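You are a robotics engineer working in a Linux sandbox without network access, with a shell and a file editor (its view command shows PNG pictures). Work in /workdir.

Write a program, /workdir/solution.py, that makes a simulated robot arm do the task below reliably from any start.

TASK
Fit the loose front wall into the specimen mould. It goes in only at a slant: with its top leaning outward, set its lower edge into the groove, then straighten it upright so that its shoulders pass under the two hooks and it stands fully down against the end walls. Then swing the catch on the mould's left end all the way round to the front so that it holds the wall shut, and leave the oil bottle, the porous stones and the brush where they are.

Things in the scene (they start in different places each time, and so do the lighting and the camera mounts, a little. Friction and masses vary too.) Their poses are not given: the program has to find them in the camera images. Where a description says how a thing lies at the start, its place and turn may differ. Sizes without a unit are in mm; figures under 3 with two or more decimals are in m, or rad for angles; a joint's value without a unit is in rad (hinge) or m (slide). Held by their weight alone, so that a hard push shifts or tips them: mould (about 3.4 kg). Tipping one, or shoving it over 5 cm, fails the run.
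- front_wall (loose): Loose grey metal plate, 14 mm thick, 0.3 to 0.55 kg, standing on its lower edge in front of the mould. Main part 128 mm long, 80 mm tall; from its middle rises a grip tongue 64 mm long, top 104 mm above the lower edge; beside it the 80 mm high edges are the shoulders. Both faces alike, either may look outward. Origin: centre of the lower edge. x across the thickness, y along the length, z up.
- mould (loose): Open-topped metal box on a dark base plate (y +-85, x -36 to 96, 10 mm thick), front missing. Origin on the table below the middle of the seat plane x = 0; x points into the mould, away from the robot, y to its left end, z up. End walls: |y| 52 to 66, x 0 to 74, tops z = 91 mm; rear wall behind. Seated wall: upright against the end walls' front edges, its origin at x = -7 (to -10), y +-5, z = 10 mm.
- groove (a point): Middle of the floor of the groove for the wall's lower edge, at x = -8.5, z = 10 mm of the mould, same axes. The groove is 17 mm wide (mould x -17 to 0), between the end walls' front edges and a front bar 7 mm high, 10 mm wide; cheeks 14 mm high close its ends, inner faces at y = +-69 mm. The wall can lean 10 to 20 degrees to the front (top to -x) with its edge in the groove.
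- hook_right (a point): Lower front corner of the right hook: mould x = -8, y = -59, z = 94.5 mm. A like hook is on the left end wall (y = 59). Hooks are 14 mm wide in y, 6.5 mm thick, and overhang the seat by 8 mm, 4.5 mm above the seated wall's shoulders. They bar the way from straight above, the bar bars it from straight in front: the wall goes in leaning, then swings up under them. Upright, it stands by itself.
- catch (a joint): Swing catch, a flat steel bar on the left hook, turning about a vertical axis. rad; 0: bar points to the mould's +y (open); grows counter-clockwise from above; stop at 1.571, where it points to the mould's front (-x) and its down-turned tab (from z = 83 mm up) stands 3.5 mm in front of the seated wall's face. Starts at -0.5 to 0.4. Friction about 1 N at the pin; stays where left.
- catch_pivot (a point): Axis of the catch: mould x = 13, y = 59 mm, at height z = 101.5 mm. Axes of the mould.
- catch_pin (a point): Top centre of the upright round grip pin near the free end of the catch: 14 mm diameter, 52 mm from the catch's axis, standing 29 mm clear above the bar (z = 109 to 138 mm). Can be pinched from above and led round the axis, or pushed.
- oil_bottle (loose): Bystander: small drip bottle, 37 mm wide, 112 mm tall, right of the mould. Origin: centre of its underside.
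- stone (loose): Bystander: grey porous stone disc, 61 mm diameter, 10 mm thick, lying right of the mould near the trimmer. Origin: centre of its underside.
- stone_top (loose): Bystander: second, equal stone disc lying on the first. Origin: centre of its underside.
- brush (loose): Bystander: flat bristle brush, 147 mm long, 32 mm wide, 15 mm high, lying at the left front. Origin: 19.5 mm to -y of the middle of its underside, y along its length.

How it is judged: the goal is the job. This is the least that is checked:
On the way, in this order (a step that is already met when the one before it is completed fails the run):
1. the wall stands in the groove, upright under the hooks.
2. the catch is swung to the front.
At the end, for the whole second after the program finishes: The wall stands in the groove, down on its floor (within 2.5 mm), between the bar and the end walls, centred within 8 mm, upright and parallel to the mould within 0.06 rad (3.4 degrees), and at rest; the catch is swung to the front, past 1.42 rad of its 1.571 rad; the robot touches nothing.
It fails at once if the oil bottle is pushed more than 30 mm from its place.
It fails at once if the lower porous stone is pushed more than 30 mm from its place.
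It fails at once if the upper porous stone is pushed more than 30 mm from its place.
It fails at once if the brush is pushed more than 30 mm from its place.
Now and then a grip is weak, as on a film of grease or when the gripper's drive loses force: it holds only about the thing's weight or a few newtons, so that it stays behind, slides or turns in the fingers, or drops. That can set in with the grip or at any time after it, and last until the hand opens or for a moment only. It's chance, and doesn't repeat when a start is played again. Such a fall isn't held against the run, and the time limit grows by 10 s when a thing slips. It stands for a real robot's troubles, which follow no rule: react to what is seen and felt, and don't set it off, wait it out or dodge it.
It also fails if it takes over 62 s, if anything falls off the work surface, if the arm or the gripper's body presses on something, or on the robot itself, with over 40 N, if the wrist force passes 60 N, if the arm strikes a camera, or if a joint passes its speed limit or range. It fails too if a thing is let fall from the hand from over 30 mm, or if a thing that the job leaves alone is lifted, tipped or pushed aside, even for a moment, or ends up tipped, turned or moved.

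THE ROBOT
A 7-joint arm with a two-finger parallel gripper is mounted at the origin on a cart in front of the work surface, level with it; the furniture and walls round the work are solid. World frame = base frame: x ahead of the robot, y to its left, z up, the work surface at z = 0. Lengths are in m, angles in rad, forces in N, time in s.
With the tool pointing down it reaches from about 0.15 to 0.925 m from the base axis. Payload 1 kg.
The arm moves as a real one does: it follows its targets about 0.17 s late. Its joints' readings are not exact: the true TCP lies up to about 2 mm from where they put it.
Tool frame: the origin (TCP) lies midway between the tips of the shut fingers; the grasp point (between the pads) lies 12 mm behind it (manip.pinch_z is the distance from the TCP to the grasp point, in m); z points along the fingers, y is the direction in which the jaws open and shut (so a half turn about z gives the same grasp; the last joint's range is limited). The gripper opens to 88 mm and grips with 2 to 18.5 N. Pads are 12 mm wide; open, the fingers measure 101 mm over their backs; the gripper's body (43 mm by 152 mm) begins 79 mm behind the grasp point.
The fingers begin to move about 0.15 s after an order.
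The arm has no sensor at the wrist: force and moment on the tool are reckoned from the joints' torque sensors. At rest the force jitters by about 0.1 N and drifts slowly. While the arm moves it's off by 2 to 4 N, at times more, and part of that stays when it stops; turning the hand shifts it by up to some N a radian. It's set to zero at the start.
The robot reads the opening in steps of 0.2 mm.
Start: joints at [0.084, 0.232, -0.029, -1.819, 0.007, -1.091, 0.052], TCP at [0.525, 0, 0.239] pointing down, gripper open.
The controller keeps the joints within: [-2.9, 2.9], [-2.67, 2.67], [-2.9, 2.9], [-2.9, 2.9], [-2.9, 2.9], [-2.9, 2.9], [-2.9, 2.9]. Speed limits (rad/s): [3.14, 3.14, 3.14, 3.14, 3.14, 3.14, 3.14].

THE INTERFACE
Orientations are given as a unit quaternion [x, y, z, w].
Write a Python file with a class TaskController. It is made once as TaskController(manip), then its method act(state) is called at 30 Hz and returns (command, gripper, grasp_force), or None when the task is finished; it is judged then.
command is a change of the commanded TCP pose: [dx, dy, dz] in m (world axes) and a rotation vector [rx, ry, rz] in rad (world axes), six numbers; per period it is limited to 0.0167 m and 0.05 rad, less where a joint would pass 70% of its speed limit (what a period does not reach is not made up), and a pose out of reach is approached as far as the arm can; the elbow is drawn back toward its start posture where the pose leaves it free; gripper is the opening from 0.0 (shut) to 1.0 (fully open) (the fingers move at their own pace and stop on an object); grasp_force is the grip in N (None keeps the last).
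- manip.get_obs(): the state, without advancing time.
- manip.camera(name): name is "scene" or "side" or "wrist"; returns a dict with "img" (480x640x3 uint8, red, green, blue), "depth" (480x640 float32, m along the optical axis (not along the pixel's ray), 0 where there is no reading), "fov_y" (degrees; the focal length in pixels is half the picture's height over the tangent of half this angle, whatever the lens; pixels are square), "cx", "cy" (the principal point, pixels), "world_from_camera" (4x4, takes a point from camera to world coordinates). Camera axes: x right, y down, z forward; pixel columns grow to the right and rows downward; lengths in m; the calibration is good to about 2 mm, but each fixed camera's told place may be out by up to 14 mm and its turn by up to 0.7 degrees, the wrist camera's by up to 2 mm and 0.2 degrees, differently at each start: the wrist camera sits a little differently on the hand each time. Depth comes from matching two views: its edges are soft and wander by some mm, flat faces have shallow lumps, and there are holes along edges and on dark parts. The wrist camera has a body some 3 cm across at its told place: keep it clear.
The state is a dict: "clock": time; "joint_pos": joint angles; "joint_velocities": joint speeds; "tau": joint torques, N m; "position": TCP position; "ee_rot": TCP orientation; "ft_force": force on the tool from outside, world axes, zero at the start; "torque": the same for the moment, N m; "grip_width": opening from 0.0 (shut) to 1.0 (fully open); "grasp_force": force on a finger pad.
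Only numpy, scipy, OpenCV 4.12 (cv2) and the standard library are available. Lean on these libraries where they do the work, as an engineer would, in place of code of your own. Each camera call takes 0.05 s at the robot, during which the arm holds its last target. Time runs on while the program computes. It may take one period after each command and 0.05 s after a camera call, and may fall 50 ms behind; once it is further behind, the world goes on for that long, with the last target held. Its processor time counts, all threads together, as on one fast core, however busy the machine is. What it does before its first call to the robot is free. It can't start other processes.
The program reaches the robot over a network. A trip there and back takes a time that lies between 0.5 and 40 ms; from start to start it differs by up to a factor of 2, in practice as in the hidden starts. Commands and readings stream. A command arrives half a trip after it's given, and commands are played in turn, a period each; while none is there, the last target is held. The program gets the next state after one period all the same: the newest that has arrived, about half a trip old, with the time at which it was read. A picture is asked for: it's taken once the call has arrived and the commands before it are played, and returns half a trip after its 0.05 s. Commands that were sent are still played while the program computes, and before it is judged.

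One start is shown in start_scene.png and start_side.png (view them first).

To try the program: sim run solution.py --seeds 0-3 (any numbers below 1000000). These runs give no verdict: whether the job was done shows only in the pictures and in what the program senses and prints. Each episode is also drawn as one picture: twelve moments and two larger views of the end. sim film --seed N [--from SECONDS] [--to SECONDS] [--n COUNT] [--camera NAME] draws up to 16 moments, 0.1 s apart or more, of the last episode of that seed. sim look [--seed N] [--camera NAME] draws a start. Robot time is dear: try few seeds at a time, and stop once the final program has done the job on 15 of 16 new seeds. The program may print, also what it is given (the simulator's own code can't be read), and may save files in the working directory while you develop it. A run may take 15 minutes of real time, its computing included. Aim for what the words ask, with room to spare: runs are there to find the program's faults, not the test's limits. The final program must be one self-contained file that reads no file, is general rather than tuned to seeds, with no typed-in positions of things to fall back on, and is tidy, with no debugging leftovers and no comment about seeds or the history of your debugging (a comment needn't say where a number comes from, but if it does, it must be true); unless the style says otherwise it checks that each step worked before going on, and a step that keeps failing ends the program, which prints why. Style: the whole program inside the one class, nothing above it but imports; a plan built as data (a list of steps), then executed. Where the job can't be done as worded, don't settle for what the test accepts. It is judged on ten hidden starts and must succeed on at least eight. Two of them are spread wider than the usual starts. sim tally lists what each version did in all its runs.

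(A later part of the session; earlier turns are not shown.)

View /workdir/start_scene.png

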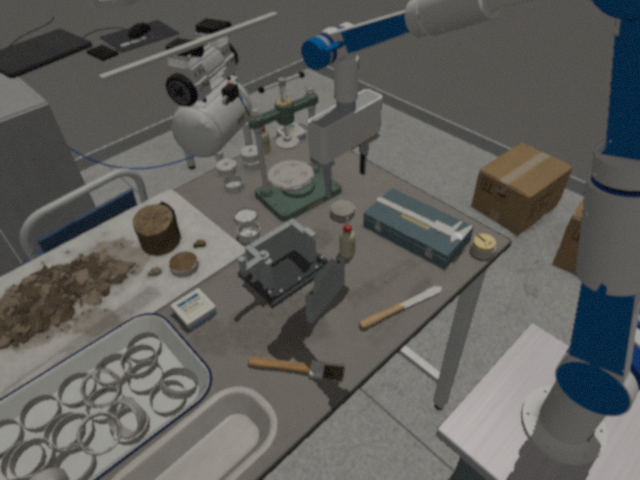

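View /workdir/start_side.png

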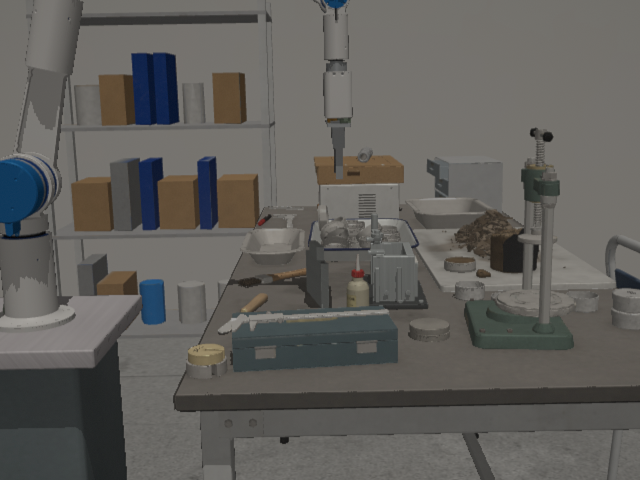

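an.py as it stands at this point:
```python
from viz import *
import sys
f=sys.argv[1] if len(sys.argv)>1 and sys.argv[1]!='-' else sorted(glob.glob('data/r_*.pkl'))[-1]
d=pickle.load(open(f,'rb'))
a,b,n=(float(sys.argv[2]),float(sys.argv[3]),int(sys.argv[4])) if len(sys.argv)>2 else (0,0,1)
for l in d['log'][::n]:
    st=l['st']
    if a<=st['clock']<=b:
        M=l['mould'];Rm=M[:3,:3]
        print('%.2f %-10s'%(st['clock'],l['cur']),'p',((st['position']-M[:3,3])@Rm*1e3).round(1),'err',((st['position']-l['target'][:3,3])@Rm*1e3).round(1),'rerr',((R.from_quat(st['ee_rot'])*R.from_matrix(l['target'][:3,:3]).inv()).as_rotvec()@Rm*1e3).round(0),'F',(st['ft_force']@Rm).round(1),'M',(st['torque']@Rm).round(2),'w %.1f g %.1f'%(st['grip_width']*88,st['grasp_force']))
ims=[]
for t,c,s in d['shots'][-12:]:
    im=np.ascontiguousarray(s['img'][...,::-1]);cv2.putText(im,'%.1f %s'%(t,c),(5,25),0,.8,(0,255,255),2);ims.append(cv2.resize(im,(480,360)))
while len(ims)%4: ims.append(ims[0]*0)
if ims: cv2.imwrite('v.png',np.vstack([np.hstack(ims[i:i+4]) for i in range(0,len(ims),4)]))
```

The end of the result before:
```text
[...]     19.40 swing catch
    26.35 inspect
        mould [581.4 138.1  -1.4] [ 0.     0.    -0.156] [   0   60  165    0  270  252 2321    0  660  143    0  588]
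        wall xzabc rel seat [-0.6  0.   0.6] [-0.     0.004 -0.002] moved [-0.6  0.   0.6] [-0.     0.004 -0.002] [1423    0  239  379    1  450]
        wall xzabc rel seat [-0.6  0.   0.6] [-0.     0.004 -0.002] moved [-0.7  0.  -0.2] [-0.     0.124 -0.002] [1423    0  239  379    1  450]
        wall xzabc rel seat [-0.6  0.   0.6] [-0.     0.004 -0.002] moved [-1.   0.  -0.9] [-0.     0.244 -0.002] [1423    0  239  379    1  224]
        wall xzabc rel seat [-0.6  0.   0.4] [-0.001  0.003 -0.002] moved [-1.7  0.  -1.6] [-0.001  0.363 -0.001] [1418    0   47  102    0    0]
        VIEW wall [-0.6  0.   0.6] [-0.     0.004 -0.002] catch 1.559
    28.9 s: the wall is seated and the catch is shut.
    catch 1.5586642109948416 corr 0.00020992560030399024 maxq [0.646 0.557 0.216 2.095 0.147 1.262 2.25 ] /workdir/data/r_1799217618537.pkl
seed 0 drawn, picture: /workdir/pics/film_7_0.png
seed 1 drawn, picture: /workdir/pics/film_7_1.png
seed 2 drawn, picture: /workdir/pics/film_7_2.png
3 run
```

View /workdir/pics/film_7_2.png

```bash
cd /workdir; python3 an.py - 11 17.3 3; python3 an.py - 21 26 4
```

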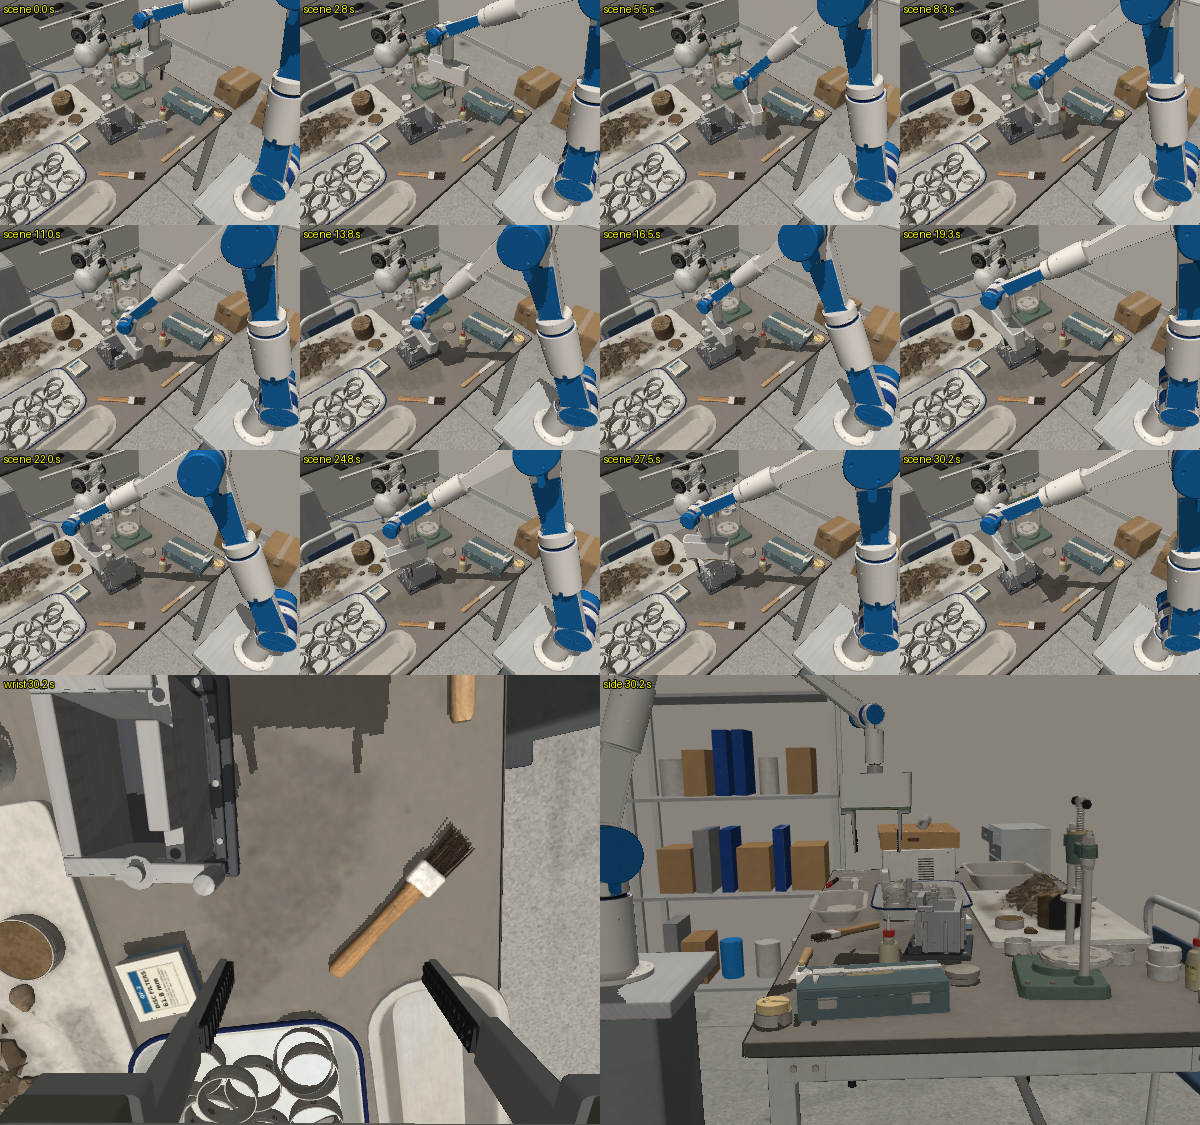

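```text
11.06 carry      p [-62.6   0.4  72.8] err [ 0.3  0.4 -0. ] rerr [-2. 11.  1.] F [-0.4 -2.  -4. ] M [0.05 0.15 0.17] w 13.9 g 18.5
11.16 set in     p [-61.4   0.6  72.5] err [0.2 0.4 0.2] rerr [-2.  4.  1.] F [-0.2 -1.6 -3.7] M [0.05 0.18 0.13] w 13.9 g 18.5
11.34 set in     p [-61.    0.4  72.7] err [-0.3  0.2  0.4] rerr [-1.  0.  0.] F [-0.5 -1.8 -3.4] M [0.05 0.21 0.15] w 13.9 g 18.5
11.44 set in     p [-60.9   0.1  72.7] err [-2.1 -0.   0.4] rerr [-1.  0. -0.] F [-0.8 -1.9 -3.4] M [0.05 0.2  0.16] w 13.9 g 18.5
11.54 set in     p [-60.9  -0.   72.7] err [-5.  -0.2  0.4] rerr [-1.  0.  1.] F [-1.  -2.  -3.5] M [0.03 0.22 0.16] w 13.9 g 18.5
11.64 set in     p [-59.3   0.5  73.2] err [-7.1  0.3  0.8] rerr [-1. -0.  2.] F [-1.3 -1.5 -3.7] M [0.05 0.16 0.14] w 13.9 g 18.5
11.82 set in     p [-53.3  -0.2  73.3] err [-5.5 -0.3  0.9] rerr [-1. -1. -0.] F [-0.5 -1.4 -2.8] M [0.04 0.22 0.11] w 13.9 g 18.5
11.92 set in     p [-51.   -0.9  73.1] err [-7.9 -1.   0.6] rerr [-2. -1. -1.] F [-1.1 -1.5 -2.8] M [0.03 0.25 0.13] w 13.9 g 18.5
12.02 set in     p [-47.5  -0.6  73. ] err [-9.3 -0.7  0.4] rerr [-1. -0. -0.] F [-0.9 -1.4 -3. ] M [0.04 0.24 0.12] w 13.9 g 18.5
12.12 set in     p [-43.   -0.2  73. ] err [-9.6 -0.3  0.4] rerr [-1. -0.  0.] F [-1.3 -1.2 -4.1] M [0.05 0.12 0.12] w 13.9 g 18.5
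12.30 set in     p [-34.3  -0.   73. ] err [-5.4 -0.1  0.3] rerr [-1. -0. -0.] F [-1.  -1.  -3.6] M [0.04 0.15 0.09] w 13.9 g 18.5
12.40 set in     p [-31.7  -0.   73. ] err [-6.7 -0.2  0.3] rerr [-1.  0. -0.] F [-1.2 -1.2 -3.4] M [0.05 0.2  0.11] w 13.9 g 18.5
12.50 set in     p [-28.8  -0.   73. ] err [-7.1 -0.2  0.2] rerr [-1.  0.  0.] F [-1.1 -1.5 -3.9] M [0.05 0.16 0.12] w 13.9 g 18.5
12.60 set in     p [-25.1   0.1  73.1] err [-5.6  0.   0.3] rerr [-1.  0.  0.] F [-1.6 -1.7 -4.2] M [0.05 0.11 0.15] w 13.9 g 18.5
12.70 set in     p [-21.8   0.2  73.2] err [-3.6  0.   0.3] rerr [-1. -0.  0.] F [-1.9 -2.2 -3.2] M [0.05 0.16 0.19] w 13.9 g 18.5
12.88 set in     p [-18.9   0.1  73. ] err [-0.8 -0.   0.2] rerr [-2.  1. -0.] F [-3.  -1.7 -3.1] M [0.05 0.34 0.21] w 13.9 g 18.5
12.98 set in     p [-18.7   0.1  72.8] err [-0.5 -0.  -0.1] rerr [-2.  2.  0.] F [-3.4 -1.9 -3.1] M [0.05 0.44 0.23] w 13.9 g 18.5
13.08 set in     p [-18.6   0.2  72.7] err [-0.3  0.1 -0.1] rerr [-2.  2.  1.] F [-3.5 -2.  -3.2] M [0.01 0.49 0.22] w 13.9 g 18.5
13.18 set in     p [-18.6   0.2  72.7] err [-0.2  0.2  0.6] rerr [-2.  2.  1.] F [-3.7 -2.1 -3.2] M [0.01 0.53 0.24] w 13.9 g 18.5
13.28 set in     p [-18.6   0.3  72.6] err [-0.2  0.3  2.1] rerr [-1.  2.  1.] F [-3.7 -2.  -3. ] M [0.02 0.53 0.23] w 13.9 g 18.5
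13.38 set in     p [-18.4   0.5  72.1] err [0.1 0.5 3.6] rerr [-1.  2.  1.] F [-4.4 -2.4 -2.7] M [0.04 0.68 0.31] w 13.9 g 18.5
13.48 set in     p [-18.2   0.7  70.9] err [0.6 0.8 4.8] rerr [-1.  2.  1.] F [-5.7 -2.2 -2.4] M [0.05 0.96 0.33] w 13.9 g 18.5
13.58 set in     p [-18.2   0.8  69. ] err [0.8 0.9 5.3] rerr [-1.  1.  1.] F [-5.7 -1.9 -2.5] M [0.06 0.99 0.31] w 13.9 g 18.5
13.77 set in     p [-18.3   0.4  65.1] err [0.4 0.4 3.5] rerr [-1.  0.  1.] F [-3.8 -1.1 -3.5] M [0.05 0.83 0.25] w 13.9 g 18.5
13.87 set in     p [-18.3   0.2  63.9] err [0.3 0.2 3.8] rerr [-1.  0.  0.] F [-3.8 -1.3 -3.2] M [0.05 0.89 0.26] w 13.9 g 18.5
13.97 set in     p [-18.3   0.2  62.3] err [0.2 0.1 2.9] rerr [-1.  0.  0.] F [-4.1 -1.  -3.4] M [0.04 0.88 0.24] w 13.9 g 18.5
14.07 set in     p [-18.2   0.1  60.8] err [0.3 0.1 1.4] rerr [-1.  1. -0.] F [-4.3 -1.2 -3.6] M [0.01 0.87 0.22] w 13.9 g 18.5
14.17 set in     p [-18.1   0.1  60.6] err [0.8 0.1 0.7] rerr [-1.  0. -0.] F [-5.9 -1.1  1.3] M [-0.03  1.09  0.2 ] w 13.9 g 18.6
14.27 set in     p [-18.1   0.1  60.6] err [0.9 0.2 0.6] rerr [-1. -0. -1.] F [-5.8 -1.2  0.2] M [-0.06  1.09  0.2 ] w 13.9 g 18.6
14.44 straighten p [-18.2   0.1  60.6] err [0.7 0.2 0.7] rerr [-1. -2. -1.] F [-5.1 -1.  -0.6] M [-0.03  1.    0.2 ] w 13.9 g 18.6
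14.54 straighten p [-18.2   0.1  60.6] err [0.3 0.2 0.8] rerr [-1. -9. -0.] F [-4.9 -1.1 -0.7] M [-0.04  0.95  0.2 ] w 13.9 g 18.6
14.72 straighten p [-18.   -0.1  60.6] err [-0.3 -0.1  0.6] rerr [ -1. -17.  -0.] F [-4.3 -0.4  0.4] M [0.14 0.78 0.23] w 13.9 g 18.5
14.82 straighten p [-17.7  -0.   60.6] err [-0.9 -0.   0.4] rerr [ -1. -30.   0.] F [-4.9 -0.6  0.8] M [0.13 0.76 0.25] w 13.9 g 18.5
14.93 straighten p [-17.3  -0.   60.6] err [-1.5 -0.   0.4] rerr [ -1. -42.   0.] F [-4.9 -0.4  0.7] M [0.11 0.72 0.23] w 13.9 g 18.5
15.03 straighten p [-16.4  -0.   60.7] err [-1.8 -0.   0.4] rerr [ -1. -50.  -0.] F [-5.9 -0.4  1.5] M [0.11 0.78 0.24] w 13.9 g 18.5
15.12 straighten p [-15.4  -0.   60.8] err [-1.7 -0.1  0.2] rerr [ -1. -55.  -0.] F [-7.  -0.2  2.3] M [0.11 0.85 0.22] w 13.9 g 18.6
15.31 straighten p [-13.5   0.   60.8] err [-1.   0.   0.2] rerr [ -1. -44.  -1.] F [-6.5  0.1  2.5] M [0.11 0.96 0.2 ] w 13.9 g 18.6
15.41 straighten p [-13.   -0.   60.8] err [-2.  -0.1  0.6] rerr [ -1. -52.  -0.] F [-4.1  0.2  0.6] M [0.19 0.68 0.21] w 13.9 g 18.5
15.51 straighten p [-11.8  -0.1  60.8] err [-2.  -0.2  0.6] rerr [ -1. -50.  -0.] F [-5.5  0.6  2.3] M [0.14 0.8  0.17] w 13.9 g 18.5
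15.61 straighten p [-10.5  -0.1  60.7] err [-1.3 -0.2  0.4] rerr [ -1. -43.  -1.] F [-6.4  0.3  3.1] M [0.1  0.93 0.17] w 13.9 g 18.6
15.78 straighten p [-8.9 -0.  60.6] err [-0.  -0.   0.3] rerr [ -1. -22.  -1.] F [-6.8 -0.4  3.1] M [0.1  1.   0.22] w 13.9 g 18.6
15.88 straighten p [-8.6 -0.  60.6] err [-0.  -0.1  0.4] rerr [ -1. -17.  -0.] F [-5.8  0.4  1.5] M [0.12 0.75 0.19] w 13.9 g 18.6
15.98 straighten p [-8.2 -0.  60.6] err [ 0.2 -0.1  0.6] rerr [-1. -8. -0.] F [-5.7  0.2  1.8] M [0.13 0.73 0.2 ] w 13.9 g 18.6
16.08 straighten p [-8.  -0.  60.5] err [ 0.5 -0.1  0.3] rerr [-1. -3. -0.] F [-6.5 -0.1  3.3] M [0.1  0.85 0.22] w 13.9 g 18.6
16.18 straighten p [-8.  -0.  60.6] err [ 0.6 -0.   0.2] rerr [-1. -1. -0.] F [-6.4 -0.2  3. ] M [0.11 0.79 0.21] w 13.9 g 18.5
16.37 release    p [-8.  -0.  60.6] err [ 0.6 -0.   0.2] rerr [-1. -0. -0.] F [-5.5 -0.2  1.4] M [0.14 0.61 0.2 ] w 13.9 g 18.5
16.47 release    p [-8.  -0.  60.6] err [ 0.6 -0.   0.2] rerr [-1. -0.  0.] F [-5.3 -0.2  1.1] M [0.13 0.59 0.2 ] w 13.9 g 18.5
16.57 release    p [-6.8  0.1 61. ] err [1.8 0.1 0.7] rerr [-0. -2. -1.] F [-2.4 -0.1  1. ] M [ 0.02 -0.02  0.03] w 18.9 g 0.0
16.67 release    p [-5.8  0.4 61.6] err [2.8 0.4 1.2] rerr [ 0. -4. -1.] F [-2.4 -0.4  0.5] M [ 0.02 -0.07  0.05] w 28.5 g 0.0
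16.77 release    p [-5.8  0.3 61.6] err [2.8 0.3 1.2] rerr [ 0. -4. -1.] F [-2.4 -0.6  0.5] M [ 0.04 -0.06  0.07] w 29.9 g 0.0
16.87 release    p [-6.   0.3 61.5] err [2.6 0.3 1.2] rerr [ 0. -3. -1.] F [-2.5 -0.7  0.5] M [ 0.03 -0.06  0.07] w 30.1 g 0.0
16.97 release    p [-6.2  0.3 61.5] err [2.4 0.3 1.2] rerr [ 0. -3. -1.] F [-2.2 -0.8  0.5] M [ 0.04 -0.06  0.07] w 30.1 g 0.0
17.07 release    p [-6.8  0.  61.2] err [ 1.8  0.  -0.5] rerr [-0. -2. -1.] F [-2.  -0.7 -0. ] M [ 0.03 -0.08  0.06] w 30.1 g 0.0
17.17 release    p [-7.3 -0.2 60.9] err [ 1.3 -0.2 -7.7] rerr [-1. -1. -1.] F [-2.2 -0.7 -0. ] M [ 0.04 -0.09  0.06] w 30.1 g 0.0
17.27 release    p [-8.4 -0.6 61.6] err [  0.2  -0.7 -19. ] rerr [-2.  3. -1.] F [-1.6 -0.7 -0.6] M [ 0.02 -0.1   0.06] w 30.1 g 0.0
21.05 swing catch p [  6.8 111.3 150.4] err [ 1.4  0.8 20.3] rerr [ 1. -2.  0.] F [-1.2  0.2 -0.3] M [-0.01 -0.09 -0.02] w 34.1 g 0.0
21.18 swing catch p [  6.1 110.7 138. ] err [ 0.8  0.2 16.8] rerr [-1. -0.  0.] F [-1.8 -1.2  0.4] M [ 0.06 -0.04  0.09] w 34.1 g 0.0
21.32 swing catch p [  5.7 110.5 126.8] err [0.4 0.  7.8] rerr [-2.  1.  0.] F [-1.  -0.6 -0.3] M [ 0.03 -0.06  0.04] w 34.1 g 0.0
21.45 swing catch p [  5.6 110.4 120.8] err [ 0.3 -0.1  1.8] rerr [-2.  1.  0.] F [-1.  -0.9 -0.2] M [ 0.03 -0.03  0.06] w 34.1 g 0.0
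21.58 swing catch p [  5.9 110.5 119.8] err [0.6 0.1 0.8] rerr [-1. -0.  0.] F [-1.  -1.   0.2] M [ 0.04 -0.03  0.07] w 34.1 g 0.0
21.72 swing catch p [  6.  110.6 119.7] err [0.7 0.2 0.7] rerr [-1. -1.  0.] F [-0.9 -1.2  0.4] M [ 0.05 -0.    0.09] w 34.1 g 0.0
21.85 swing catch p [  6.  110.5 119.6] err [0.6 0.1 0.6] rerr [-1. -0.  0.] F [-0.9 -1.3  0.3] M [ 0.06 -0.02  0.09] w 28.8 g 0.0
21.98 swing catch p [  5.8 110.5 119.5] err [0.4 0.1 0.5] rerr [-1.  0. -0.] F [-0.7 -1.5  0.6] M [0.06 0.03 0.11] w 13.7 g 4.0
22.12 swing catch p [  5.8 110.5 119.5] err [0.5 0.1 0.5] rerr [-1. -0. -1.] F [-0.6 -1.4  0.8] M [0.07 0.02 0.1 ] w 13.7 g 4.0
22.25 swing catch p [  5.8 110.5 119.5] err [1.5 0.2 0.5] rerr [ -1.  -0. -20.] F [-0.6 -1.3  1.1] M [0.08 0.01 0.1 ] w 13.7 g 4.0
22.38 swing catch p [  5.8 110.5 119.4] err [3.7 0.7 0.4] rerr [ -1.  -0. -55.] F [-0.5 -1.2  3.1] M [0.12 0.08 0.07] w 13.7 g 4.0
22.52 swing catch p [  4.8 110.3 119.4] err [6.2 1.3 0.4] rerr [ -2.  -2. -92.] F [-0.8 -1.8  3. ] M [ 0.11 -0.08  0.11] w 13.7 g 4.0
22.65 swing catch p [  1.9 109.7 119.4] err [7.5 2.2 0.4] rerr [  -1.   -2. -126.] F [-0.9 -1.4  3. ] M [ 0.11 -0.1   0.08] w 13.7 g 4.0
22.78 swing catch p [ -2.  108.8 119.3] err [8.7 3.4 0.3] rerr [  -1.   -2. -156.] F [-0.7 -0.6  3.5] M [ 0.1  -0.03  0.04] w 13.7 g 4.0
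22.92 swing catch p [ -6.6 107.1 119.3] err [9.2 4.9 0.3] rerr [  -1.   -1. -179.] F [-0.3 -0.2  4. ] M [0.09 0.06 0.01] w 13.7 g 4.0
23.05 swing catch p [-11.8 104.8 119.3] err [9.2 6.4 0.3] rerr [  -1.   -1. -194.] F [-1.2 -0.8  3.9] M [0.13 0.03 0.02] w 13.7 g 4.0
23.18 swing catch p [-17.1 101.5 119.3] err [8.5 7.8 0.3] rerr [  -1.   -1. -201.] F [-0.6 -0.   3.4] M [ 0.14  0.05 -0.  ] w 13.7 g 4.0
23.32 swing catch p [-22.2  97.6 119.3] err [7.4 8.8 0.3] rerr [  -0.   -1. -200.] F [-1.2 -0.2  3.1] M [ 0.18  0.04 -0.02] w 13.7 g 4.0
23.45 swing catch p [-26.8  93.  119.2] err [5.9 9.2 0.2] rerr [  -0.   -1. -189.] F [-1.1 -0.7  3.7] M [0.2  0.12 0.02] w 13.7 g 4.0
23.58 swing catch p [-30.7  88.1 119.2] err [4.3 9.1 0.2] rerr [  -0.   -0. -171.] F [-1.3  0.2  3.8] M [ 0.18  0.16 -0.03] w 13.7 g 4.0
23.72 swing catch p [-33.7  83.3 119.2] err [2.8 8.3 0.2] rerr [  -0.    0. -146.] F [-1.8 -0.2  4.2] M [ 0.21  0.22 -0.03] w 13.7 g 4.0
23.85 swing catch p [-35.9  79.  119.2] err [1.5 7.1 0.2] rerr [  -0.    0. -115.] F [-1.1 -0.2  5.2] M [0.12 0.34 0.05] w 13.7 g 4.0
23.98 swing catch p [-37.3  75.4 119.2] err [0.5 5.4 0.2] rerr [ -0.   1. -78.] F [-1.8  1.1  4.5] M [ 0.14  0.36 -0.03] w 13.7 g 4.0
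24.12 swing catch p [-38.2  72.8 119.2] err [-0.2  3.5  0.2] rerr [ -0.   0. -38.] F [-1.4  0.5  4.5] M [ 0.08  0.33 -0.02] w 13.7 g 4.0
24.25 swing catch p [-38.5  71.7 119.2] err [-0.5  2.4  0.2] rerr [ 1.  1. -9.] F [-1.3  1.2  4.7] M [0.15 0.45 0.05] w 13.7 g 4.0
24.38 swing catch p [-38.7  70.9 119.1] err [-0.7  1.9  0.1] rerr [ 1.  1. -5.] F [-2.2  1.5  5.8] M [0.32 0.56 0.09] w 13.7 g 4.0
24.52 swing catch p [-38.8  70.4 119.2] err [-0.5  3.3  0.2] rerr [  0.   0. -39.] F [-1.6  1.7  4.9] M [0.36 0.42 0.09] w 13.7 g 4.0
24.65 swing catch p [-39.   69.5 119.2] err [-0.2  5.7  0.2] rerr [  0.   1. -81.] F [-3.   1.   5.3] M [0.28 0.72 0.08] w 13.7 g 4.0
24.78 swing catch p [-39.4  67.4 119.1] err [-0.4  7.   0.1] rerr [ -0.   1. -99.] F [-4.   0.7  5.2] M [ 0.25  0.65 -0.01] w 13.7 g 4.0
24.92 swing catch p [-40.   63.7 119.1] err [-1.   5.6  0.1] rerr [ -0.   1. -84.] F [-3.9  0.9  5.5] M [0.33 0.81 0.08] w 13.7 g 4.0
25.05 swing catch p [-40.3  60.6 119.1] err [-1.3  3.2  0.1] rerr [ -1.   2. -40.] F [-4.5  1.1  4.4] M [0.34 0.79 0.05] w 13.7 g 4.0
25.18 swing catch p [-40.3  59.3 119.1] err [-1.3  1.9  0.1] rerr [-1.  2. -8.] F [-3.9  0.9  4.6] M [0.22 0.8  0.04] w 13.7 g 4.0
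25.32 swing catch p [-40.3  58.4 119.1] err [-1.4  1.   0.1] rerr [-0.  2. -0.] F [-3.9  1.3  4.8] M [0.33 0.74 0.06] w 13.7 g 4.0
25.45 swing catch p [-40.3  57.9 119.1] err [-1.3  0.4  0.1] rerr [-0.  1.  2.] F [-2.9  1.7  2.9] M [0.37 0.52 0.05] w 13.7 g 4.0
25.58 swing catch p [-39.   56.3 119.1] err [-0.1 -1.2  0.1] rerr [-1. -1.  0.] F [ 0.2 -0.1 -0.7] M [0.06 0.01 0.02] w 18.9 g 0.0
25.72 swing catch p [-38.   55.2 119. ] err [ 1.  -2.3  0. ] rerr [-2. -1. -3.] F [-0.1 -0.6 -0.8] M [ 0.08 -0.01 -0.01] w 29.2 g 0.0
25.85 swing catch p [-38.1  56.3 119.2] err [ 0.9 -1.1  0.2] rerr [-1. -1. -1.] F [ 0.1 -0.6 -0.5] M [0.07 0.   0.01] w 29.9 g 0.0
25.98 swing catch p [-38.3  57.  119.3] err [ 0.7 -0.5 -2.6] rerr [-0. -1. -1.] F [ 0.5 -0.7 -0.3] M [0.06 0.02 0.05] w 30.1 g 0.0
```

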